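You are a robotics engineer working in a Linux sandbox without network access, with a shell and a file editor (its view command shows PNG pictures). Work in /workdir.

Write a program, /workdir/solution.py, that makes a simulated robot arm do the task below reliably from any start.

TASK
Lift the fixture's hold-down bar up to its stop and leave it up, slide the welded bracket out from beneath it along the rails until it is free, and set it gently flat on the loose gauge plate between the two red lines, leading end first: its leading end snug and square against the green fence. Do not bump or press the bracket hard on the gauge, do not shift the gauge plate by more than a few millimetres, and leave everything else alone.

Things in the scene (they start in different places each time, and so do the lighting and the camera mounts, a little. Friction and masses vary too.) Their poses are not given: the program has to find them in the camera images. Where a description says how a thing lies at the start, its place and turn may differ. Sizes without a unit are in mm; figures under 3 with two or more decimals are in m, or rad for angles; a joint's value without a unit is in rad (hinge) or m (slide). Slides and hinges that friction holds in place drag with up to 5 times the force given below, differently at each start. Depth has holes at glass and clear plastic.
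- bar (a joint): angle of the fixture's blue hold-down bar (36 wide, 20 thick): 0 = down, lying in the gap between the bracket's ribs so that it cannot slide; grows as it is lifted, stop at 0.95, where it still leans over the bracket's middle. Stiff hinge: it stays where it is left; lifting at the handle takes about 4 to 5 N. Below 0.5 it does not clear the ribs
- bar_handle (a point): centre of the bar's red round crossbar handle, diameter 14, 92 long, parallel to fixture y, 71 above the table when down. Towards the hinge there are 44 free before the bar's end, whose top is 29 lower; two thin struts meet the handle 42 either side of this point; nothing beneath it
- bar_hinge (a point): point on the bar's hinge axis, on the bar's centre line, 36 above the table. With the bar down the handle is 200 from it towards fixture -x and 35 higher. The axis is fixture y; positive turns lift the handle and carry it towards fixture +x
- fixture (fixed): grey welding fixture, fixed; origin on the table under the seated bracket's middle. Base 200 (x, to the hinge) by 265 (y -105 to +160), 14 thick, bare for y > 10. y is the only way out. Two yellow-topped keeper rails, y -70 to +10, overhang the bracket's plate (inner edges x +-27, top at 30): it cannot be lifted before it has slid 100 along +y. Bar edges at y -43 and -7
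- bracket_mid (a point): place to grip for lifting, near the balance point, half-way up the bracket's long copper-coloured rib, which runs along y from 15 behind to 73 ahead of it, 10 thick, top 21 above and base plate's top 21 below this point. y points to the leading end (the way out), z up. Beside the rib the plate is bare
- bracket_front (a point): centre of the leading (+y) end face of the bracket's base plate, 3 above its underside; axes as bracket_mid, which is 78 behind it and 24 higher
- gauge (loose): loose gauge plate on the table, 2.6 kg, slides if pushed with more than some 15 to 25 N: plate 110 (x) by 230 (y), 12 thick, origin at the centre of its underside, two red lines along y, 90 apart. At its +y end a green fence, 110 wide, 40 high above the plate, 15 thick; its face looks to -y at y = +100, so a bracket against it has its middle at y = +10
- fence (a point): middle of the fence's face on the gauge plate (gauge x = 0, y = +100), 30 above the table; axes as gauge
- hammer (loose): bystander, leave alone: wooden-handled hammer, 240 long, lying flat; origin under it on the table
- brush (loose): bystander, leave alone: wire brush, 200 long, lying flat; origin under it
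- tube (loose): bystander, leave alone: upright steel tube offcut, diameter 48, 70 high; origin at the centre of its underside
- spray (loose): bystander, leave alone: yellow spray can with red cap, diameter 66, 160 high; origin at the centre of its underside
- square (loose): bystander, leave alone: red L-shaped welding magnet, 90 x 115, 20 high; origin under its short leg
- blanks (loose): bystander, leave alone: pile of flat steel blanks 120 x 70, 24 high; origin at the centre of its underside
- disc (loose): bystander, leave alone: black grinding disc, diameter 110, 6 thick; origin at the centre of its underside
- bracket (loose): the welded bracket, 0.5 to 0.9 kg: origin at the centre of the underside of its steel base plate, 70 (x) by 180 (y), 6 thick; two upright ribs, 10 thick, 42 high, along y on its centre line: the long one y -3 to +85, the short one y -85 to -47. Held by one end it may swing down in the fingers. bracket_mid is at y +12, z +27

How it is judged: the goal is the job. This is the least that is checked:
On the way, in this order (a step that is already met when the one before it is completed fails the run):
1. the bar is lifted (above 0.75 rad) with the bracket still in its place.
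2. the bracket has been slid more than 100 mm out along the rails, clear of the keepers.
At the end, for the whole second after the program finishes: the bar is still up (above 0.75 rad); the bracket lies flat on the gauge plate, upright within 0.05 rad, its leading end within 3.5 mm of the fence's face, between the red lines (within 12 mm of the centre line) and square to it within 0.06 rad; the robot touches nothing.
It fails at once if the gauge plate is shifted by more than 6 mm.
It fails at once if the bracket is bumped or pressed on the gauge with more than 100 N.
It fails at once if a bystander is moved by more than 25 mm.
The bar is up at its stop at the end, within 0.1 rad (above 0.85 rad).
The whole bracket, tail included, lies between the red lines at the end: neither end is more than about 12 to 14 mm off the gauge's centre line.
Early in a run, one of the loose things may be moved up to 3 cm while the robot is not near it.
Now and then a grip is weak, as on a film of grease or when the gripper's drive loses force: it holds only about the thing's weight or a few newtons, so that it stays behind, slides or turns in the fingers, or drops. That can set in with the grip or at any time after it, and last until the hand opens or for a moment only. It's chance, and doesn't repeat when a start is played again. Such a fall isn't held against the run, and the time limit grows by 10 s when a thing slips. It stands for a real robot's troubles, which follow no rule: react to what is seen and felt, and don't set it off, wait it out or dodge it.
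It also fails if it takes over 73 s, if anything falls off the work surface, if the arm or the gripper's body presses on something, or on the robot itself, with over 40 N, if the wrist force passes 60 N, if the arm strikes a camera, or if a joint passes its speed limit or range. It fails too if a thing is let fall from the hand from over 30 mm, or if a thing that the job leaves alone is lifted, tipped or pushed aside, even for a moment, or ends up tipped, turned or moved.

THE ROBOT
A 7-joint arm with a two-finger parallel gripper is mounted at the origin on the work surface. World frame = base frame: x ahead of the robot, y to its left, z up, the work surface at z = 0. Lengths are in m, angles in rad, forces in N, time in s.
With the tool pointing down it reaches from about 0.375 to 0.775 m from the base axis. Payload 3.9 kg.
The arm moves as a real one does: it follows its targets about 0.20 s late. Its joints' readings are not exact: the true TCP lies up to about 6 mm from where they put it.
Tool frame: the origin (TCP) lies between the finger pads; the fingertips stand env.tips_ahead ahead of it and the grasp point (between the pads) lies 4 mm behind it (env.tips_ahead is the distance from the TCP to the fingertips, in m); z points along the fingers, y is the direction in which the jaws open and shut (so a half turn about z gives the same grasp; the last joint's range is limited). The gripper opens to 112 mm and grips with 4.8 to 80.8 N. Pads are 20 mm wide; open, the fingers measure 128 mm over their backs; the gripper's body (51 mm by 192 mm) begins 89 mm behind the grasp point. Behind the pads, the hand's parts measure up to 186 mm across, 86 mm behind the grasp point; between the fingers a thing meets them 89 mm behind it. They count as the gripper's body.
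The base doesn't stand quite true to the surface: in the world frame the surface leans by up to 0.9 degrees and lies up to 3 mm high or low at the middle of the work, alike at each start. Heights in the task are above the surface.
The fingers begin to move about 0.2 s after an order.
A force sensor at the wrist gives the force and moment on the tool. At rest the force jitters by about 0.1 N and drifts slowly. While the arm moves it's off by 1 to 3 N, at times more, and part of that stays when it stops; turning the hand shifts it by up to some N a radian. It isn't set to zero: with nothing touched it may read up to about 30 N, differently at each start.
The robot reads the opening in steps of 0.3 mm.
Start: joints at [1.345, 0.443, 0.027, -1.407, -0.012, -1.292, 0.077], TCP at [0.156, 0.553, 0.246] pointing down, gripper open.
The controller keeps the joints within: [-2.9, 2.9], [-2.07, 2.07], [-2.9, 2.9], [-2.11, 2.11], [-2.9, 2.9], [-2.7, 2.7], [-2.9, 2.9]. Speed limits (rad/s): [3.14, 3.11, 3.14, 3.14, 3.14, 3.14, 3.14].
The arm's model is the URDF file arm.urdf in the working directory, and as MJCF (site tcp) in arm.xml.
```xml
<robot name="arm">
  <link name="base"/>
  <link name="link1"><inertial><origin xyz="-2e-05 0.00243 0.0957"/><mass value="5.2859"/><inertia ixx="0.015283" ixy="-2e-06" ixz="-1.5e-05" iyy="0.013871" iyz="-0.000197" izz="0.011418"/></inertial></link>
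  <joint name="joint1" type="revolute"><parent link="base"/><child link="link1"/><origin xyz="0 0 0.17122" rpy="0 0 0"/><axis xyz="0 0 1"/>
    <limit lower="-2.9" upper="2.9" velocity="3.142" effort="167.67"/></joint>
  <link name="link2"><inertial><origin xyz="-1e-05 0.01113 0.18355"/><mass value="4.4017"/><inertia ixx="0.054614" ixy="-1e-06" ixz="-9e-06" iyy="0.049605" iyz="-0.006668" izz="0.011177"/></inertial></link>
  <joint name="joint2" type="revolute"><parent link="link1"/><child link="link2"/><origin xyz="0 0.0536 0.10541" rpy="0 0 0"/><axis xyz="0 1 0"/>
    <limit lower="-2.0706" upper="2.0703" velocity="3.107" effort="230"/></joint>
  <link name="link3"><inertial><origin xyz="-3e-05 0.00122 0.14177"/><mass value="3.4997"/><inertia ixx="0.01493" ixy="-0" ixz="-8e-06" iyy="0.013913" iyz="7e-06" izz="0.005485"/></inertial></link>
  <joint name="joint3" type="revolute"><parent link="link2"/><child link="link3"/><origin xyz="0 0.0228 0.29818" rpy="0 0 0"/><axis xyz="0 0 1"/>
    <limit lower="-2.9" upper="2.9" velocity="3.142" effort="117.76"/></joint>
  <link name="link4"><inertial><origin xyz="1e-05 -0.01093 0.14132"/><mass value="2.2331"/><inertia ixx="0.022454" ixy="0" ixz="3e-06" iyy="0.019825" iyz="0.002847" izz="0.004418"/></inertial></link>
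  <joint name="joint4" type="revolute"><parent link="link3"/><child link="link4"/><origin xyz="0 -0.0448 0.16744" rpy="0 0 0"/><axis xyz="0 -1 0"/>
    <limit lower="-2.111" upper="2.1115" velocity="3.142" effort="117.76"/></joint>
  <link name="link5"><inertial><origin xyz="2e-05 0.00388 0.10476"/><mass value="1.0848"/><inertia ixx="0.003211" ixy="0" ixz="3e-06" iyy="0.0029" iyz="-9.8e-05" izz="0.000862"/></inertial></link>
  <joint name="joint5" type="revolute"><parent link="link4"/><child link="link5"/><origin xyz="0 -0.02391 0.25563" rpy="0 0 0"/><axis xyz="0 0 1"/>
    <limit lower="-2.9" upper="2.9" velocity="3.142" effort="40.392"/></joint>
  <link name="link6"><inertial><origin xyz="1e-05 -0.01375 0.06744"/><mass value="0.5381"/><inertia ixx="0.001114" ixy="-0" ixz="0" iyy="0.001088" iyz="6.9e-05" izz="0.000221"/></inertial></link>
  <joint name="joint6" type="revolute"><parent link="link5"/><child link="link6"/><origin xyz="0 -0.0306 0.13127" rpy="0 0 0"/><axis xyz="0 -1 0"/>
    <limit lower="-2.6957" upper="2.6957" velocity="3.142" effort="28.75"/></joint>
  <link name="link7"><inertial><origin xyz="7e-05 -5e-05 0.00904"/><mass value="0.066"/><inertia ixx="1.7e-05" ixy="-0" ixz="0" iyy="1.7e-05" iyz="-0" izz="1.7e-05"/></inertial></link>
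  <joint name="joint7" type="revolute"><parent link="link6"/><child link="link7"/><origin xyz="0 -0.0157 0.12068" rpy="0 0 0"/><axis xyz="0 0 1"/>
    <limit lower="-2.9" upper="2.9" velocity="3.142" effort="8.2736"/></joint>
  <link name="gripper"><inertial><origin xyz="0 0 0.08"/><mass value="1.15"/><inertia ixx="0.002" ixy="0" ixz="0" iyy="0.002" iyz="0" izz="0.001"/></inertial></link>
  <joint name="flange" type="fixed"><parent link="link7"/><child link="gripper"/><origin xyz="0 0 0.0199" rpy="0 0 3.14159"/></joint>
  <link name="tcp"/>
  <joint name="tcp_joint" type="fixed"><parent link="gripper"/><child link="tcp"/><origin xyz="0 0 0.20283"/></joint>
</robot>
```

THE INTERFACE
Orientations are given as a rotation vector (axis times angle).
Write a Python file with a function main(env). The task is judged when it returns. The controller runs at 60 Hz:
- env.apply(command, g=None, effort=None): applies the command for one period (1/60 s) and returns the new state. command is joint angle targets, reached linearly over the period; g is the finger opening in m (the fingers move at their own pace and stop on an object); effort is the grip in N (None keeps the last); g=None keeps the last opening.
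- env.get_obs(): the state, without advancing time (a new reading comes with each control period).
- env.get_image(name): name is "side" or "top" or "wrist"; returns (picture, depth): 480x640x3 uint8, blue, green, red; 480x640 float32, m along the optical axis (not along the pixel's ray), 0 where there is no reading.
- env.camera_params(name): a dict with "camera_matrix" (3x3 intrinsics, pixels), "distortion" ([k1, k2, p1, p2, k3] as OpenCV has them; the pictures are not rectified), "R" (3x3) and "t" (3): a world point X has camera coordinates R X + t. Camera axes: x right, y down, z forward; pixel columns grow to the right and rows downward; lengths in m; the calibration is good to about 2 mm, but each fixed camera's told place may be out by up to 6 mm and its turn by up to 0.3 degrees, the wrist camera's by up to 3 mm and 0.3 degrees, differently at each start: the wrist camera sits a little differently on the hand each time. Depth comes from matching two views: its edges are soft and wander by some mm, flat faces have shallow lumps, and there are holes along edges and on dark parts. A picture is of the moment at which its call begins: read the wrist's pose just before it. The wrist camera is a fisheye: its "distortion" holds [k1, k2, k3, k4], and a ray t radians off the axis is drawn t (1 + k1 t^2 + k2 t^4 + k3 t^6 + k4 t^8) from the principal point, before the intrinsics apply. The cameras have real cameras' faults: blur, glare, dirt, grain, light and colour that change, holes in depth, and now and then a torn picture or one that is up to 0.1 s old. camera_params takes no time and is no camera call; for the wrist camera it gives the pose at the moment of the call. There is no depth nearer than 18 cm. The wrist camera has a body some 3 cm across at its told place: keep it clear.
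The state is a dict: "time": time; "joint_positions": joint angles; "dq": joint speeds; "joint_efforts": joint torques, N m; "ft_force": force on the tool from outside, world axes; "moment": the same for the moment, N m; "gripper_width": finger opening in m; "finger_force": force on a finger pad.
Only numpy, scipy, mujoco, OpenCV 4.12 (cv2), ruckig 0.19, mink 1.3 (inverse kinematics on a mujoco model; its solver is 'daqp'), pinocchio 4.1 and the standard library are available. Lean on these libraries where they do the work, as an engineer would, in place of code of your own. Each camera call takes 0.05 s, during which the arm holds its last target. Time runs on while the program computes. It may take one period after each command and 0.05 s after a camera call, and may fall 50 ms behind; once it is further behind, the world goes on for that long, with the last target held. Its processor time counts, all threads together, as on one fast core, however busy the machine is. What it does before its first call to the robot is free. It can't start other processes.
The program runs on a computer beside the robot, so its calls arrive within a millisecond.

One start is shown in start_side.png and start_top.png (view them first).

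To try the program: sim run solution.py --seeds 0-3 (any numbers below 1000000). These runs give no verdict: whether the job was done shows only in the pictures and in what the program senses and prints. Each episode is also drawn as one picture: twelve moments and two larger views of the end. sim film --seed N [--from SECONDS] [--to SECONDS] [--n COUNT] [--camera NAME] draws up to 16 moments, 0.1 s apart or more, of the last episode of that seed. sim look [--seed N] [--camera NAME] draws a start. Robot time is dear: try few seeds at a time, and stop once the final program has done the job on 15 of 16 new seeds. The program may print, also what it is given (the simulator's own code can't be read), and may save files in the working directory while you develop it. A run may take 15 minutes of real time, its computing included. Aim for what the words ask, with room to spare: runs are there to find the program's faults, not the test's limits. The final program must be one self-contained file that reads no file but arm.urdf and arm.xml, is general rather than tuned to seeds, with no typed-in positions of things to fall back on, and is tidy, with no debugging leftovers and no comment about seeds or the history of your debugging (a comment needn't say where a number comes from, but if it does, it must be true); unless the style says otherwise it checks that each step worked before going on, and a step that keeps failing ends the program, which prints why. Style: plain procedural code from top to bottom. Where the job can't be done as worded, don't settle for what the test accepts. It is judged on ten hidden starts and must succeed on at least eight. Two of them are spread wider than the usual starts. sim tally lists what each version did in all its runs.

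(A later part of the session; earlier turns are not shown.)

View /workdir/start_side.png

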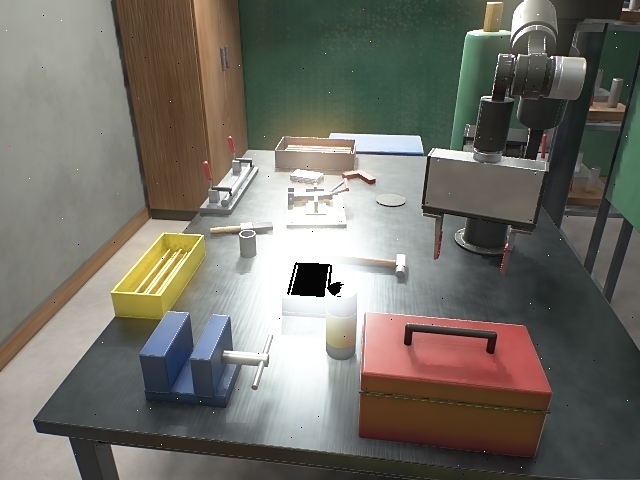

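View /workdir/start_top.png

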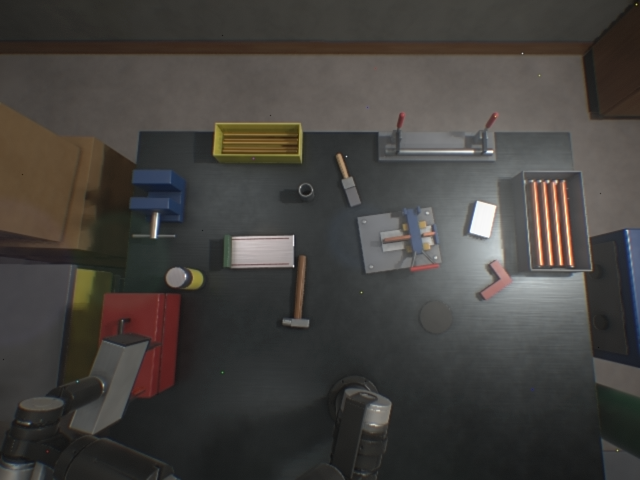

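```bash
cd /workdir; cat > solution.py <<'E'
"""Lift the hold-down bar, slide the bracket out of its fixture and set it on the gauge.

Things are found by fitting box models to depth pictures: roughly from the top camera, then
finely from the wrist camera. Every contact is made under force control, and every step is
checked and repeated if it did not work. Poses are 4x4 matrices; units are m, rad, N and s.
"""
from collections import deque
from types import SimpleNamespace

import cv2
import mink
import mujoco
import numpy as np
from ruckig import InputParameter, Ruckig, Trajectory
from scipy.optimize import least_squares
from scipy.spatial.transform import Rotation

DT = 1 / 60
TRIES = 4

# Shapes are upright boxes (x from, x to, y from, y to, top) in the thing's own frame.
BRACKET = 1e-3 * np.array([(-35, 35, -90, 90, 6), (-5, 5, -3, 85, 48), (-5, 5, -85, -47, 48)])
GAUGE = 1e-3 * np.array([(-55, 55, -115, 115, 12), (-55, 55, 100, 115, 52)])
BASE_TOP = 0.014
LOADED_FIXTURE = np.vstack([
    1e-3 * np.array([(-100, 100, -105, 160, 14), (-62, 96, -43, -7, 43),
                     (27, 51, -70, 10, 30), (-51, -27, -70, 10, 30),
                     (76, 100, -7, 3, 58), (76, 100, -53, -43, 58)]),
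    BRACKET + (0, 0, 0, 0, BASE_TOP)])

HINGE = np.array([0.088, -0.025, 0.036])    # in the fixture's frame
HANDLE = np.array([-0.200, 0.0, 0.035])     # from the hinge, with the bar down
BAR_RADIUS = np.linalg.norm(HANDLE)
BAR_STOP = 0.95
HANDLE_THICKNESS = 0.014
RIB_THICKNESS = 0.010
SLIDE_GOAL = 0.120
SLIDE_FREE = 0.108
GAUGE_TOP = 0.012
SEATED_Y = 0.010                            # the bracket's middle when it is against the fence

# TCP places on the long rib: near its front, clear of the raised bar, and at the balance point.
PULL_GRIP = (0.0, 0.066, 0.021)
CARRY_GRIP = (0.0, 0.008, 0.021)

OPEN = 0.112
AJAR = 0.040
GIVE = 2e-4                                 # m/s that the hand yields for each N
BUMP = 20.0

model = mujoco.MjModel.from_xml_path("arm.xml")
commanded = mink.Configuration(model)
measured = mink.Configuration(model)
tcp_task = mink.FrameTask("tcp", "site", position_cost=1.0, orientation_cost=0.3)
elbow_task = mink.PostureTask(model, cost=[0, 0, 0.01, 0, 0, 0, 0])
elbow_task.set_target(np.zeros(7))
ik_limits = [mink.ConfigurationLimit(model, min_distance_from_limits=0.04),
             mink.VelocityLimit(model, {f"joint{i}": 2.0 for i in range(1, 8)})]

robot = SimpleNamespace(env=None, obs=None, target=None, zero=np.zeros(3),
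                        forces=deque(maxlen=12), rays={})


# ---------------------------------------------------------------- poses

def pose(xyz=(0, 0, 0), rotvec=(0, 0, 0)):
    T = np.eye(4)
    T[:3, :3] = Rotation.from_rotvec(rotvec).as_matrix()
    T[:3, 3] = xyz
    return T


def shifted(T, world_offset):
    return pose(world_offset) @ T


def relative(frame, T):
    return np.linalg.solve(frame, T)


def to_frame(frame, points):
    return (points - frame[:3, 3]) @ frame[:3, :3]


def heading(T):
    return np.arctan2(T[1, 0], T[0, 0])


def tilt(T):
    return np.arccos(np.clip(T[2, 2], -1, 1))


def level(T, height):
    return pose((T[0, 3], T[1, 3], height), (0, 0, heading(T)))


def hand_at(frame, xyz):
    """The hand pointing down in `frame`, jaws along its x and camera towards its +y."""
    T = pose(xyz)
    T[:3, :3] = [[0, 1, 0], [1, 0, 0], [0, 0, -1]]
    return frame @ T


# ---------------------------------------------------------------- moving and feeling

def tcp():
    measured.update(robot.obs["joint_positions"])
    return measured.get_transform_frame_to_world("tcp", "site").as_matrix()


def force(samples=3):
    return np.mean(list(robot.forces)[-samples:], axis=0) - robot.zero


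def zero_force():
    robot.zero = np.mean(robot.forces, axis=0)


def step(target, opening=None, effort=None):
    """Command one control period."""
    robot.target = target
    tcp_task.set_target(mink.SE3.from_matrix(target))
    velocity = mink.solve_ik(commanded, [tcp_task, elbow_task], DT, "daqp", 1e-6, limits=ik_limits)
    commanded.integrate_inplace(velocity, DT)
    robot.obs = robot.env.apply(commanded.q, opening, effort)
    robot.forces.append(robot.obs["ft_force"])


def wait(seconds):
    for _ in range(round(seconds / DT)):
        step(robot.target)


def ramp(distance, speed, acceleration):
    """Distances along a smooth rest-to-rest motion, one for each period."""
    request = InputParameter(1)
    request.current_position, request.target_position = [0.0], [distance]
    request.max_velocity, request.max_acceleration = [speed], [acceleration]
    request.max_jerk = [10 * acceleration]
    trajectory = Trajectory(1)
    Ruckig(1).calculate(request, trajectory)
    times = np.arange(DT, trajectory.duration, DT)
    return [trajectory.at_time(t)[0][0] for t in times] + [distance]


def bumped():
    return np.linalg.norm(force()) > BUMP


def move(goal, speed=0.35, stop=bumped):
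    """Go straight to `goal`. If `stop` says so, halt where the hand is and return False."""
    start = robot.target
    shift = goal[:3, 3] - start[:3, 3]
    turn = Rotation.from_matrix(goal[:3, :3] @ start[:3, :3].T).as_rotvec()
    length = max(np.linalg.norm(shift), 0.25 * np.linalg.norm(turn), 1e-4)
    for done in ramp(length, speed, min(4 * speed, 1.2)):
        target = pose(rotvec=turn * done / length) @ start
        target[:3, 3] = start[:3, 3] + shift * done / length
        step(target)
        if stop():
            halt()
            return False
    return True


def halt():
    """Take back the lead that the target has over the lagging arm."""
    here = tcp()
    for _ in range(6):
        step(here)


def travel(goal, speed=0.35):
    if not move(goal, speed):
        raise RuntimeError("the hand ran into something")


def give_way(axes, wanted=np.zeros(3)):
    """One period's shift along `axes` that brings the force along them towards `wanted`."""
    error = force() - wanted
    return sum(axis * np.clip(error @ axis, -30, 30) for axis in axes) * GIVE * DT


def set_opening(opening):
    step(robot.target, opening, 40.0)


def release():
    set_opening(AJAR)
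    for _ in range(90):
        step(robot.target)
        if robot.obs["gripper_width"] > AJAR - 0.012:
            return
    raise RuntimeError("the fingers did not open")


def holding(thickness):
    return abs(robot.obs["gripper_width"] - thickness) < 0.004


def grip(goal, thickness, effort):
    """Come in along the fingers, close softly while centring on the part, then squeeze."""
    if not move(goal, 0.12):
        return False
    wait(0.35)
    if bumped():
        return False
    zero_force()
    jaws = [goal[:3, 1]]
    for _ in range(120):
        step(shifted(robot.target, give_way(jaws)), 0.0, 10.0)
        if robot.obs["gripper_width"] < thickness + 0.001:
            break
    for squeeze in np.r_[np.linspace(10, effort, 15), np.full(15, effort)]:
        step(shifted(robot.target, give_way(jaws)), 0.0, squeeze)
    return holding(thickness)


# ---------------------------------------------------------------- seeing

def look(camera, frames=3):
    """World points seen by a camera, without the fingers, and the camera's place."""
    params = robot.env.camera_params(camera)
    if camera not in robot.rays:
        pixels = np.mgrid[:480, :640][::-1].reshape(2, -1).T[:, None].astype(float, order="C")
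        undistort = cv2.fisheye.undistortPoints if camera == "wrist" else cv2.undistortPoints
        flat = undistort(pixels, params["camera_matrix"], params["distortion"])[:, 0]
        robot.rays[camera] = np.c_[flat, np.ones(len(flat))]
    depths = np.sort([robot.env.get_image(camera)[1].ravel() for _ in range(frames)], axis=0)
    depth = depths[frames // 2]
    seen = depth > 0
    points = (robot.rays[camera][seen] * depth[seen, None] - params["t"]) @ params["R"]
    in_tool = to_frame(tcp(), points)
    fingers = (in_tool[:, 2] < robot.env.tips_ahead + 0.003) & (abs(in_tool[:, 0]) < 0.02)
    return points[~fingers], -params["R"].T @ params["t"]


def thin_out(points, count):
    return points[np.random.default_rng(0).permutation(len(points))[:count]]


def find_table(points):
    """A frame on the work surface, turned from the world frame only by the surface's lean."""
    near = thin_out(points[abs(points[:, 2]) < 0.03], 3000)
    if len(near) < 500:
        raise RuntimeError("the table is not in the depth picture")
    design = np.c_[near[:, :2], np.ones(len(near))]
    plane = np.array([0, 0, np.percentile(near[:, 2], 35)])
    for scale in (0.004, 0.0015):
        plane = least_squares(lambda p: design @ p - near[:, 2], plane, lambda p: design,
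                              loss="cauchy", f_scale=scale).x
    return pose((0, 0, plane[2]), (plane[1], -plane[0], 0))


def shape_height(boxes, x, y):
    inside = [(x > x0) & (x < x1) & (y > y0) & (y < y1) for x0, x1, y0, y1, _ in boxes]
    return np.max([top * mask for top, mask in zip(boxes[:, 4], inside)], axis=0)


def over(boxes, local, margin):
    """Which points lie over the first box, widened by `margin`."""
    x0, x1, y0, y1, _ = boxes[0] + margin * np.array([-1, 1, -1, 1, 0])
    return (local[:, 0] > x0) & (local[:, 0] < x1) & (local[:, 1] > y0) & (local[:, 1] < y1)


def search(points, support, boxes, cuts, guess, reach, turn, cell):
    """Match a shape's outlines at the heights `cuts` above `support`, near `guess`.

    Returns the best pose and its score, which is 1 for a perfect match.
    """
    half = round((np.hypot(*abs(boxes[0, :4]).reshape(2, 2).max(axis=1)) + 0.02) / cell)
    size = 2 * (half + round(reach / cell)) + 1
    guess = relative(support, guess)
    corner = guess[:2, 3] - cell * (size // 2)
    local = to_frame(support, points)
    index = np.rint((local[:, :2] - corner) / cell).astype(int)
    keep = ((index >= 0) & (index < size)).all(axis=1)
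    index = index[keep] @ (size, 1)
    count = np.maximum(np.bincount(index, minlength=size * size), 1)
    above = [np.bincount(index, np.sign(local[keep, 2] - cut), size * size) / count for cut in cuts]
    scene = np.float32(above).T.reshape(size, size, -1).copy()

    grid = cell * np.mgrid[-half:half + 1, -half:half + 1].reshape(2, -1).T
    best_score, best = -np.inf, None
    for yaw in heading(guess) + np.arange(-turn, turn + 1e-6, 12 * cell):
        own = grid @ pose(rotvec=(0, 0, yaw))[:2, :2]
        heights, window = shape_height(boxes, *own.T), over(boxes, own, 0.015)
        layers = [(heights > cut, window & (heights <= cut)) for cut in cuts]
        template = np.float32([high / high.sum() - low / low.sum() for high, low in layers])
        template = template.T.reshape(2 * half + 1, 2 * half + 1, -1).copy()
        _, score, _, (column, row) = cv2.minMaxLoc(cv2.matchTemplate(scene, template, cv2.TM_CCORR))
        if score > best_score:
            place = corner + cell * (np.array([row, column]) + half)
            best_score, best = score, pose((*place, 0), (0, 0, yaw))
    return support @ best, best_score / (2 * len(cuts))


def surface_distance(boxes, local, eye=None):
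    """Signed distance of points from a shape standing on the plane z = 0.

    If the camera's place `eye` is given the shape may stand on anything, or hang in the air:
    points beyond its underside then count only as lines of sight that missed it.
    """
    floor = 0.0
    if eye is not None:
        floor = 0.002
        share = (eye[2] - floor) / (eye[2] - np.minimum(local[:, 2], floor))
        local = eye + (local - eye) * share[:, None]
    x, y, z = local.T
    distance = z - floor
    for x0, x1, y0, y1, top in boxes:
        dx, dy, dz = np.maximum(x0 - x, x - x1), np.maximum(y0 - y, y - y1), z - top
        outside = np.sqrt(np.maximum(dx, 0) ** 2 + np.maximum(dy, 0) ** 2 + np.maximum(dz, 0) ** 2)
        inside = np.minimum(np.maximum(np.maximum(dx, dy), dz), 0)
        distance = np.minimum(distance, outside + inside)
    return distance


def fit(points, boxes, guess, eye=None, scales=(0.003, 0.001)):
    """Refine a shape's pose. Also returns the share of the points over it that lie on it."""
    def distances(T, cloud):
        return surface_distance(boxes, to_frame(T, cloud), None if eye is None else to_frame(T, eye))

    points = points[over(boxes, to_frame(guess, points), 0.04)]
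    for scale in scales:
        cloud = thin_out(points[over(boxes, to_frame(guess, points), 0.015)], 6000)
        if len(cloud) < 300:
            return guess, 0.0
        change = least_squares(lambda c: distances(guess @ pose(c[:3], c[3:]), cloud), np.zeros(6),
                               loss="cauchy", f_scale=scale, x_scale=[1, 1, 1, 10, 10, 10],
                               ftol=1e-4, max_nfev=15).x
        guess = guess @ pose(change[:3], change[3:])
    cloud = cloud[over(boxes, to_frame(guess, cloud), -0.002)]
    return guess, np.sum(abs(distances(guess, cloud)) < 0.0025) / max(len(cloud), 300)


def survey():
    """Rough poses of the fixture and the gauge, and all the points seen from above."""
    for _ in range(TRIES):
        points, _ = look("top")
        table = find_table(points)
        ahead = pose((0.575, 0, 0))         # the middle of the arm's reach
        fixture, fixture_score = search(points, table, LOADED_FIXTURE, (0.007, 0.034), ahead, 0.45, np.pi, 0.008)
        others = points[~over(LOADED_FIXTURE, to_frame(fixture, points), 0.02)]
        gauge, gauge_score = search(others, table, GAUGE, (0.006, 0.030), ahead, 0.50, np.pi, 0.008)
        if min(fixture_score, gauge_score) > 0.45:
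            others = others[~over(GAUGE, to_frame(gauge, others), 0.02)]
            return fixture, gauge, to_frame(table, others)
    raise RuntimeError("the top camera does not show the fixture and the gauge")


def look_from(viewpoint):
    set_opening(OPEN)
    travel(viewpoint)
    wait(0.4)
    zero_force()
    return look("wrist")


def find_fixture(guess):
    for attempt in range(TRIES):
        points, _ = look_from(hand_at(guess, (-0.02 - 0.02 * attempt, -0.09, 0.20)))
        fixture, _ = search(points, find_table(points), LOADED_FIXTURE, (0.007, 0.034), guess, 0.04, 0.2, 0.003)
        fixture, quality = fit(points, LOADED_FIXTURE, fixture)
        if quality > 0.6:
            return fixture, points
    raise RuntimeError("the wrist camera does not show the fixture")


def bar_frame(fixture, angle):
    return fixture @ pose(HINGE, (0, angle, 0))


def find_bar_angle(points, fixture):
    """The angle at which most points lie on the bar's top face."""
    local = to_frame(fixture, points) - HINGE
    radius = np.hypot(local[:, 0], local[:, 2])
    on_bar = (abs(local[:, 1]) < 0.012) & (radius > 0.05) & (radius < 0.14)
    angles = np.arctan2(local[on_bar, 2], -local[on_bar, 0]) - np.arcsin(0.006 / radius[on_bar])
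    candidates = np.arange(-0.03, BAR_STOP + 0.1, 0.01)
    agree = abs(angles - candidates[:, None]) < 0.025
    best = agree[agree.sum(axis=1).argmax()]
    if best.sum() < 60:
        raise RuntimeError("the wrist camera does not show the bar")
    return np.median(angles[best])


def find_gauge(points, guess, bracket):
    """The gauge's pose, from the points that are not on the bracket; None if it is not seen."""
    local = to_frame(bracket, points)
    points = points[~(over(BRACKET, local, 0.006) & (local[:, 1] < 0.088) & (local[:, 2] > -0.004))]
    gauge, _ = search(points, find_table(points), GAUGE, (0.006, 0.030), guess, 0.05, 0.36, 0.003)
    gauge, quality = fit(points, GAUGE, gauge)
    return gauge if quality > 0.6 and tilt(gauge) < 0.06 else None


def find_bracket(guess, lost=False):
    """Look down on the bracket where it lies. Returns its pose and the points seen."""
    for attempt in range(TRIES):
        side = 0.02 * attempt * (-1) ** attempt
        viewpoint = hand_at(level(guess, 0), (side, -0.02, 0.19 if lost else 0.13))
        points, eye = look_from(viewpoint)
        bracket = match_bracket(points, eye, guess, lost or attempt > 0)
        if bracket is not None:
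            return bracket, points
    raise RuntimeError("the bracket is not to be seen upright where it was left")


def match_bracket(points, eye, guess, lost):
    """The bracket's pose near `guess`, or None. A lost one may lie turned and on anything."""
    if lost:
        supports = [shifted(find_table(points), (0, 0, height)) for height in (0, 0.013, 0.026)]
        reach, turn, scales = 0.12, 0.9, (0.008, 0.003, 0.001)
    else:
        supports, reach, turn, scales = [guess], 0.04, 0.1, (0.003, 0.001)
    best, best_quality = None, 0.7
    for support in supports:
        bracket, score = search(points, support, BRACKET, (0.033,), guess, reach, turn, 0.003)
        bracket, quality = fit(points, BRACKET, bracket, eye, scales)
        if score > 0.4 and quality > best_quality:
            best, best_quality = bracket, quality
    return best


# ---------------------------------------------------------------- the bar

def swing_bar(fixture, angle):
    """Carry the gripped handle round the hinge until the stop is felt or the handle is lost."""
    def handle(at):
        return (bar_frame(fixture, at) @ pose(HANDLE))[:3, 3]

    speed, drags = 0.0, deque(maxlen=40)
    while angle < BAR_STOP + 0.06 and holding(HANDLE_THICKNESS):
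        outward = (handle(angle) - bar_frame(fixture, 0)[:3, 3]) / BAR_RADIUS
        drag = -force() @ np.cross(fixture[:3, 1], outward)
        at_stop = angle > BAR_STOP - 0.06 and len(drags) > 20 and drag > np.median(drags) + 6
        if at_stop or np.linalg.norm(force()) > 42:
            break
        drags.append(drag)
        wanted = np.clip(0.4 * BAR_RADIUS * (BAR_STOP - angle) * 5, 0.012, 0.08)
        speed = min(wanted, speed + 0.12 * DT)
        ahead = angle + speed * DT / BAR_RADIUS
        shift = handle(ahead) - handle(angle) + give_way([outward, fixture[:3, 1]])
        step(shifted(robot.target, shift))
        angle = ahead
    halt()
    return angle


def raise_bar(fixture, points):
    angle = find_bar_angle(points, fixture)
    for _ in range(TRIES):
        handle = (pose(HINGE, (0, angle, 0)) @ pose(HANDLE))[:3, 3]
        goal = hand_at(fixture @ pose(handle, (0, 0.12, 0)), (0, 0, -0.010))
        set_opening(AJAR)
        travel(goal @ pose((0, 0, -0.05)))
        if grip(goal, HANDLE_THICKNESS, 60.0):
            swing_bar(fixture, angle)
        release()
        travel(robot.target @ pose((0, 0, -0.035)))
        height = max(relative(fixture, robot.target)[2, 3], 0.20)
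        points, eye = look_from(hand_at(fixture, (0, -0.04, height + 0.01)))
        angle = find_bar_angle(points, fixture)
        print(f"bar at {angle:.3f} rad")
        if angle > BAR_STOP - 0.05:
            return points, eye
    raise RuntimeError("the bar would not stay up at its stop")


# ---------------------------------------------------------------- the bracket

def pull(fixture, distance):
    """Draw the gripped bracket along the rails, giving way across them."""
    across, along, up = fixture[:3, :3].T
    for advance in np.diff(ramp(distance, 0.07, 0.2), prepend=0):
        step(shifted(robot.target, along * advance + give_way([across, up])))
        if np.linalg.norm(force()) > 35 or not holding(RIB_THICKNESS):
            halt()
            return
    for _ in range(15):
        step(shifted(robot.target, give_way([across, up])))


def slide_out(fixture, points, eye):
    bracket = match_bracket(points, eye, fixture @ pose((0, 0, BASE_TOP)), False)
    x, y = (0, 0) if bracket is None else relative(fixture, bracket)[:2, 3]
    for _ in range(TRIES):
        goal = hand_at(fixture @ pose((x, y, BASE_TOP)), PULL_GRIP)
        set_opening(AJAR)
        height = relative(goal, robot.target)[2, 3]
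        travel(goal @ pose((0, 0, height)))
        travel(goal @ pose((0, 0, -0.05)))
        if grip(goal, RIB_THICKNESS, 50.0):
            pull(fixture, SLIDE_GOAL - y)
        release()
        travel(robot.target @ pose((0, 0, -0.05)))
        # The hand stays ahead of the raised handle, whether or not the bracket came along.
        points, eye = look_from(hand_at(fixture, (0, 0.09, 0.14)))
        bracket = find_bracket_on_rails(points, eye, fixture)
        x, y = relative(fixture, bracket)[:2, 3]
        print(f"bracket slid out {1000 * y:.0f} mm")
        if y > SLIDE_FREE:
            return bracket
    raise RuntimeError("the bracket would not slide free")


def find_bracket_on_rails(points, eye, fixture):
    """The bracket's pose on the fixture's base, starting from the front of its long rib."""
    local = to_frame(fixture, points)
    on_rib = (abs(local[:, 0]) < 0.02) & (abs(local[:, 2] - BASE_TOP - BRACKET[1, 4]) < 0.006)
    on_rib &= (local[:, 1] > 0) & (local[:, 1] < 0.25)
    if on_rib.sum() > 30:
        x, y = np.median(local[on_rib, 0]), np.percentile(local[on_rib, 1], 99) - BRACKET[1, 3]
        bracket, quality = fit(points, BRACKET, fixture @ pose((x, y, BASE_TOP)), eye)
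        if quality > 0.6:
            return bracket
    raise RuntimeError("the bracket is not to be seen on the fixture")


def carry_height(clutter, start, end):
    """A height for the bracket's underside that clears the things along the way."""
    heights = [BASE_TOP, start[2, 3]]
    for share in np.linspace(0, 1, 12):
        place = (1 - share) * start[:3, 3] + share * end[:3, 3]
        yaw = heading(start) + share * heading(relative(start, end))
        below = clutter[over(BRACKET, to_frame(pose(place, (0, 0, yaw)), clutter), 0.04), 2]
        if len(below) > 10:
            heights.append(np.sort(below)[-10])
    return max(heights) + 0.022


def pick_up(bracket):
    """Grip the bracket at its balance point and lift it. Returns its weight, or None."""
    goal = hand_at(bracket, CARRY_GRIP)
    set_opening(AJAR)
    travel(goal @ pose((0, 0, -0.06)))
    if not grip(goal, RIB_THICKNESS, 75.0):
        return None
    if not move(shifted(robot.target, (0, 0, 0.014) - 0.003 * bracket[:3, 1]), 0.05):
        return None
    wait(0.4)
    weight = -force(8)[2]
    return weight if holding(RIB_THICKNESS) and weight > 3.5 else None


def carry(goal, weight, speed):
    """Move the held bracket. False if it left the fingers or came to rest on something."""
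    def load_changed():
        return not holding(RIB_THICKNESS) or np.linalg.norm(force(10) + (0, 0, weight)) > 0.6 * weight

    for _ in range(TRIES):
        if move(goal, speed, load_changed):
            return True
        wait(0.4)
        if load_changed():
            break
    return False


def lower(down, weight, distance):
    """Lower the bracket slowly until its weight is borne. False if it never is."""
    for _ in range(round(distance / (0.008 * DT))):
        if force()[2] > -0.25 * weight or not holding(RIB_THICKNESS):
            halt()
            return True
        step(shifted(robot.target, down * 0.008 * DT))
    return False


def push_to_fence(gauge, weight, gap):
    """Slide the bracket, part of its weight on the plate, until the fence is felt."""
    _, along, up = gauge[:3, :3].T
    moved = 0.0
    while moved < gap + 0.006 and holding(RIB_THICKNESS):
        if -force() @ along > 5.0:
            halt()
            return True
        advance = 0.005 * DT
        step(shifted(robot.target, along * advance + give_way([up], -0.7 * weight * up)))
        moved += advance
    return False


def deliver(bracket, gauge, clutter):
    """Take the bracket from where it lies to the fence, and leave it there still gripped.

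    Returns the gauge's pose and whether the fence was felt.
    """
    weight = pick_up(bracket)
    if weight is None:
        print("the bracket did not come up with the hand")
        return gauge, False
    staging = gauge @ pose((0, SEATED_Y - 0.06, 0))
    height = carry_height(clutter, bracket, staging)
    lifted = shifted(robot.target, (0, 0, height - bracket[2, 3] - 0.014))
    if not (carry(lifted, weight, 0.12)
            and carry(hand_at(level(staging, height), CARRY_GRIP), weight, 0.18)):
        print("the bracket slipped on the way")
        lower(np.array([0, 0, -1.0]), weight, height)
        return gauge, False

    wait(0.4)
    points, eye = look("wrist")
    hand = tcp()
    held, quality = fit(points, BRACKET, hand @ np.linalg.inv(hand_at(np.eye(4), CARRY_GRIP)), eye,
                        (0.008, 0.003, 0.001))
    seen = find_gauge(points, gauge, held)
    if seen is None or quality < 0.6:
        print("the gauge or the held bracket is not clear in the picture")
        lower(np.array([0, 0, -1.0]), weight, height)
        return gauge, False
    gauge, grasp = seen, relative(held, hand)

    gap = 0.007
    above = gauge @ pose((0, SEATED_Y - gap, GAUGE_TOP + 0.005)) @ grasp
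    over_place = shifted(above, (0, 0, max(robot.target[2, 3] - above[2, 3] - 0.015, 0)))
    arrived = carry(over_place, weight, 0.12) and carry(above, weight, 0.06)
    wait(0.2)
    landed = lower(-gauge[:3, 2], weight, 0.02 if arrived else height)
    return gauge, arrived and landed and push_to_fence(gauge, weight, gap)


def seating_errors(gauge, bracket):
    """The leading end's gap to the fence, the ends' distance off centre, the skew and the tilt."""
    local = relative(gauge, bracket)
    front, tail = (local @ (0, y, 0, 1) for y in (0.09, -0.09))
    return GAUGE[1, 2] - front[1], max(abs(front[0]), abs(tail[0])), abs(heading(local)), tilt(local)


def place_on_gauge(bracket, gauge, clutter):
    for _ in range(TRIES):
        gauge, fence_felt = deliver(bracket, gauge, clutter)
        guess = tcp() @ np.linalg.inv(hand_at(np.eye(4), CARRY_GRIP))
        release()
        travel(shifted(robot.target, (0, 0, 0.05)), 0.2)
        bracket, points = find_bracket(guess, lost=not fence_felt)
        seen = find_gauge(points, gauge, bracket)
        if seen is not None:
            gauge = seen
            gap, off_centre, skew, lean = seating_errors(gauge, bracket)
            print(f"gap {1000 * gap:.1f} mm, off centre {1000 * off_centre:.1f} mm, "
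                  f"skew {skew:.3f} rad, tilt {lean:.3f} rad, fence felt: {fence_felt}")
            if gap < 0.0025 and off_centre < 0.007 and skew < 0.035 and lean < 0.035:
                return
    raise RuntimeError("the bracket could not be seated against the fence")


def main(env):
    robot.env, robot.obs = env, env.get_obs()
    commanded.update(robot.obs["joint_positions"])
    robot.target = tcp()
    wait(0.2)
    zero_force()
    try:
        fixture, gauge, clutter = survey()
        fixture, points = find_fixture(fixture)
        points, eye = raise_bar(fixture, points)
        bracket = slide_out(fixture, points, eye)
        place_on_gauge(bracket, gauge, clutter)
        print(f"done after {robot.obs['time']:.1f} s")
    except RuntimeError as reason:
        print(f"stopped: {reason}")
E
cat > off.py <<'E'
import solution as S, pickle, glob, numpy as np, time, cv2
from types import SimpleNamespace as NS
np.set_printoptions(precision=4,suppress=True,linewidth=200)
def setview(c,de,hand=None):
    S.robot.rays={}
    S.robot.env=NS(camera_params=lambda n:c,get_image=lambda n:(None,de),tips_ahead=.008)
    T=np.eye(4)
    if hand is not None: T[:3,3]=hand[0];T[:3,:3]=hand[1]
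    S.tcp=lambda:T
def P(T): return np.r_[T[:3,3]*1000,S.heading(T),T[:2,2]]
def draw(im,c,T,boxes,fish,k=2,col=(0,255,0)):
    for x0,x1,y0,y1,z in boxes:
        cs=np.array([[x0,y0,z],[x1,y0,z],[x1,y1,z],[x0,y1,z],[x0,y0,z]])
        pts=np.vstack([np.linspace(cs[i],cs[i+1],8) for i in range(4)])@T[:3,:3].T+T[:3,3]
        X=(pts@c['R'].T+c['t'])[:,None]
        uv=(cv2.fisheye.projectPoints if fish else cv2.projectPoints)(X,np.zeros(3),np.zeros(3),c['camera_matrix'],c['distortion'])[0][:,0]
        cv2.polylines(im,[np.int32(((uv+.5)*k-.5)*16)],False,col,1,cv2.LINE_AA,4)
if __name__=='__main__':
    osearch=S.search
    def search(*a):
        t=time.process_time(); r=osearch(*a); print('  search',P(r[0]),round(r[1],2),round(time.process_time()-t,3)); return r
    ofit=S.fit
    def fit(*a):
        t=time.process_time(); r=ofit(*a); print('  fit',P(r[0]),round(r[1],2),round(time.process_time()-t,3)); return r
    S.search=search; S.fit=fit; rows=[]
    for f in sorted(glob.glob('data/p1*')):
        D=pickle.load(open(f,'rb')); print(f); row=[]
        setview(D['top'][0],D['top'][2]); fx,g,cl=S.survey()
        print('carry',S.carry_height(cl,fx@S.pose((0,.12,.014)),g@S.pose((0,-.05,0))))
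        for k in ('f1','f2'):
            c,im,de,h=D[k]; setview(c,de,h); t=time.process_time(); p,eye=S.look('wrist'); print('look',time.process_time()-t)
            F,_=S.search(p,S.find_table(p),S.LOADED_FIXTURE,(.007,.034),fx,.04,.2,.003); F,q=S.fit(p,S.LOADED_FIXTURE,F)
            try: print('bar',S.find_bar_angle(p,F))
            except RuntimeError as e: print(e)
            B=S.match_bracket(p,eye,F@S.pose((0,0,.014)),False)
            if k=='f1':
                I=cv2.resize(im,None,fx=2,fy=2,interpolation=cv2.INTER_CUBIC); draw(I,c,F,S.LOADED_FIXTURE,True); row.append(I[150:650,350:900])
        for k in ('g1','g2'):
            c,im,de,h=D[k]; setview(c,de,h); p,eye=S.look('wrist'); G=S.find_gauge(p,g,np.eye(4))
        I=cv2.resize(im,None,fx=2,fy=2,interpolation=cv2.INTER_CUBIC); draw(I,c,G,S.GAUGE,True); row.append(I[130:630,350:900]); rows.append(np.vstack(row))
    cv2.imwrite('m.png',np.hstack(rows))
E
OMP_NUM_THREADS=1 OPENBLAS_NUM_THREADS=1 python3 off.py
```

View /workdir/m.png

```text
data/p1_1799216768_1469.pkl
  search [ 479.0084 -295.9723    6.8957   -0.1656    0.0014    0.0045] 0.75 0.161
  search [527.0066 272.0218   4.2761  -0.1656   0.0014   0.0045] 0.74 0.136
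carry 0.04233638368718851
look 0.04013799100000004
  search [ 466.9213 -283.9506   -2.16     -0.1496    0.0095   -0.0024] 0.36 0.044
  fit [ 466.4633 -288.3802   -2.1072   -0.1566    0.0102   -0.002 ] 0.98 0.042
the wrist camera does not show the bar
  search [ 467.0736 -285.4442   11.893    -0.1486    0.0102   -0.002 ] 0.36 0.012
  fit [ 466.8737 -288.391    12.1659   -0.1537    0.0112    0.0015] 0.99 0.021
look 0.04435874399999995
  search [ 469.9279 -256.9566   -1.6512   -0.1496    0.0093   -0.0018] 0.28 0.046
  fit [ 466.5367 -288.712    -1.5685   -0.1646    0.0099   -0.0005] 0.98 0.07
the wrist camera does not show the bar
  search [ 461.2479 -284.7762   12.4863   -0.2286    0.0099   -0.0005] 0.21 0.012
  fit [ 466.4525 -288.3169   12.6342   -0.169     0.0079    0.0026] 1.0 0.028
  search [514.8951 265.9854  -4.311   -0.1657   0.0129   0.0042] 0.89 0.045
  fit [515.184  264.4498  -4.3693  -0.1735   0.0121   0.0035] 0.99 0.02
  search [514.9021 265.9862  -3.9505  -0.1657   0.0126   0.0043] 0.8 0.045
  fit [515.5188 265.0984  -3.9503  -0.1739   0.0124   0.0036] 1.0 0.022
data/p1_1799216768_1471.pkl
  search [ 558.9924 -175.9993   -1.3369   -0.0696    0.0057   -0.0005] 0.73 0.16
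  search [462.9948 360.0005  -0.5078  -0.1656   0.0057  -0.0005] 0.74 0.142
carry 0.04942344809261348
look 0.03783104000000015
  search [ 549.9973 -181.9996   -0.8969   -0.0896    0.0128   -0.0008] 0.64 0.041
  fit [ 549.2124 -182.1665   -1.0524   -0.0955    0.0135   -0.0014] 0.96 0.041
bar 0.009056156335081202
  search [ 549.401  -182.1868   12.9463   -0.0875    0.0135   -0.0014] 0.79 0.012
  fit [ 549.9881 -182.2173   13.2064   -0.0993    0.0148    0.0022] 0.68 0.026
look 0.038322650000000014
  search [ 549.999  -181.9997   -0.7541   -0.0896    0.0126   -0.0007] 0.58 0.042
  fit [ 550.3175 -182.3125   -0.869    -0.0867    0.0128   -0.0011] 0.96 0.046
bar 0.008426441168008024
  search [ 550.2362 -185.3167   13.1298   -0.0427    0.0128   -0.0011] 0.65 0.012
  fit [ 549.8452 -182.8548   13.5244   -0.0994    0.0179    0.0035] 0.7 0.041
  search [459.9674 347.9917  -2.1049  -0.1657   0.0165   0.0053] 0.88 0.043
  fit [459.6399 345.7947  -2.0453  -0.1826   0.0161   0.0051] 0.99 0.019
  search [459.9712 347.9926  -1.9241  -0.2017   0.016    0.0053] 0.83 0.045
  fit [460.3526 345.8317  -1.9338  -0.1836   0.0166   0.0055] 1.0 0.021
data/p1_1799216768_1472.pkl
  search [ 566.9843 -136.0274   -2.8966    0.1224    0.0045    0.0079] 0.72 0.151
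  search [582.977  263.9598  -6.1393   0.1224   0.0045   0.0079] 0.75 0.132
carry 0.036
look 0.03710520899999992
  search [ 561.0124 -130.0296   -0.8421    0.1384    0.014    -0.0011] 0.76 0.04
  fit [ 559.8829 -129.0267   -0.6136    0.13      0.0141    0.0006] 0.89 0.051
bar 0.040238795170672824
  search [ 560.0804 -129.0176   13.385     0.138     0.0141    0.0006] 0.89 0.012
  fit [ 560.2426 -128.089    13.4824    0.1334    0.0127    0.0022] 0.67 0.05
look 0.037045368999999884
  search [ 561.0166 -127.0281   -0.5102    0.1384    0.0138   -0.0003] 0.72 0.041
  fit [ 560.1086 -129.2219   -0.3853    0.1276    0.0138    0.0011] 0.89 0.049
bar 0.041554200749906234
  search [ 559.9205 -126.2312   13.6154    0.1356    0.0138    0.0011] 0.83 0.011
  fit [ 560.1661 -129.6248   13.6122    0.1233    0.0147    0.0012] 0.66 0.044
  search [568.0249 260.9745  -3.2782   0.1223   0.0176   0.0054] 0.74 0.042
  fit [569.349  261.6535  -3.3091   0.1408   0.0184   0.0056] 0.99 0.021
  search [571.0301 263.9774  -2.9455   0.1223   0.0172   0.0057] 0.68 0.043
  fit [569.9453 262.2266  -2.9296   0.1331   0.0169   0.0057] 1.0 0.02
data/p1_1799216769_1470.pkl
  search [ 566.9961 -288.0028   -0.4166   -0.1656    0.0044    0.0032] 0.74 0.157
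  search [566.9922 263.9944  -2.1663   0.2184   0.0044   0.0032] 0.76 0.132
carry 0.036
look 0.03714244900000008
  search [ 557.9913 -273.0025   -0.6382   -0.1856    0.016    -0.001 ] 0.34 0.04
  fit [ 555.9484 -281.1976   -0.7125   -0.1873    0.0156   -0.0004] 0.98 0.043
the wrist camera does not show the bar
  search [ 557.8425 -272.361    13.2634   -0.2153    0.0156   -0.0004] 0.31 0.011
  fit [ 556.7058 -280.1847   13.2942   -0.1846    0.0222   -0.0006] 0.97 0.024
look 0.03737036799999949
  search [ 557.9938 -258.0027   -0.4824   -0.2216    0.0157   -0.0006] 0.31 0.04
  fit [ 556.0951 -281.5319   -0.5795   -0.1896    0.0157   -0.0003] 0.98 0.06
the wrist camera does not show the bar
  search [ 556.3146 -281.5356   13.4187   -0.1816    0.0157   -0.0003] 0.13 0.011
  fit [ 557.1744 -280.8885   13.3651   -0.1781    0.0164   -0.0012] 1.0 0.017
  search [560.9782 257.9906  -2.8121   0.2544   0.0194   0.0053] 0.76 0.041
  fit [560.597  257.5896  -2.8739   0.2616   0.0198   0.0046] 0.99 0.017
  search [560.9814 257.9914  -2.6576   0.2544   0.0191   0.0053] 0.66 0.043
  fit [561.6046 257.7986  -2.6523   0.2522   0.0183   0.0054] 1.0 0.018
```

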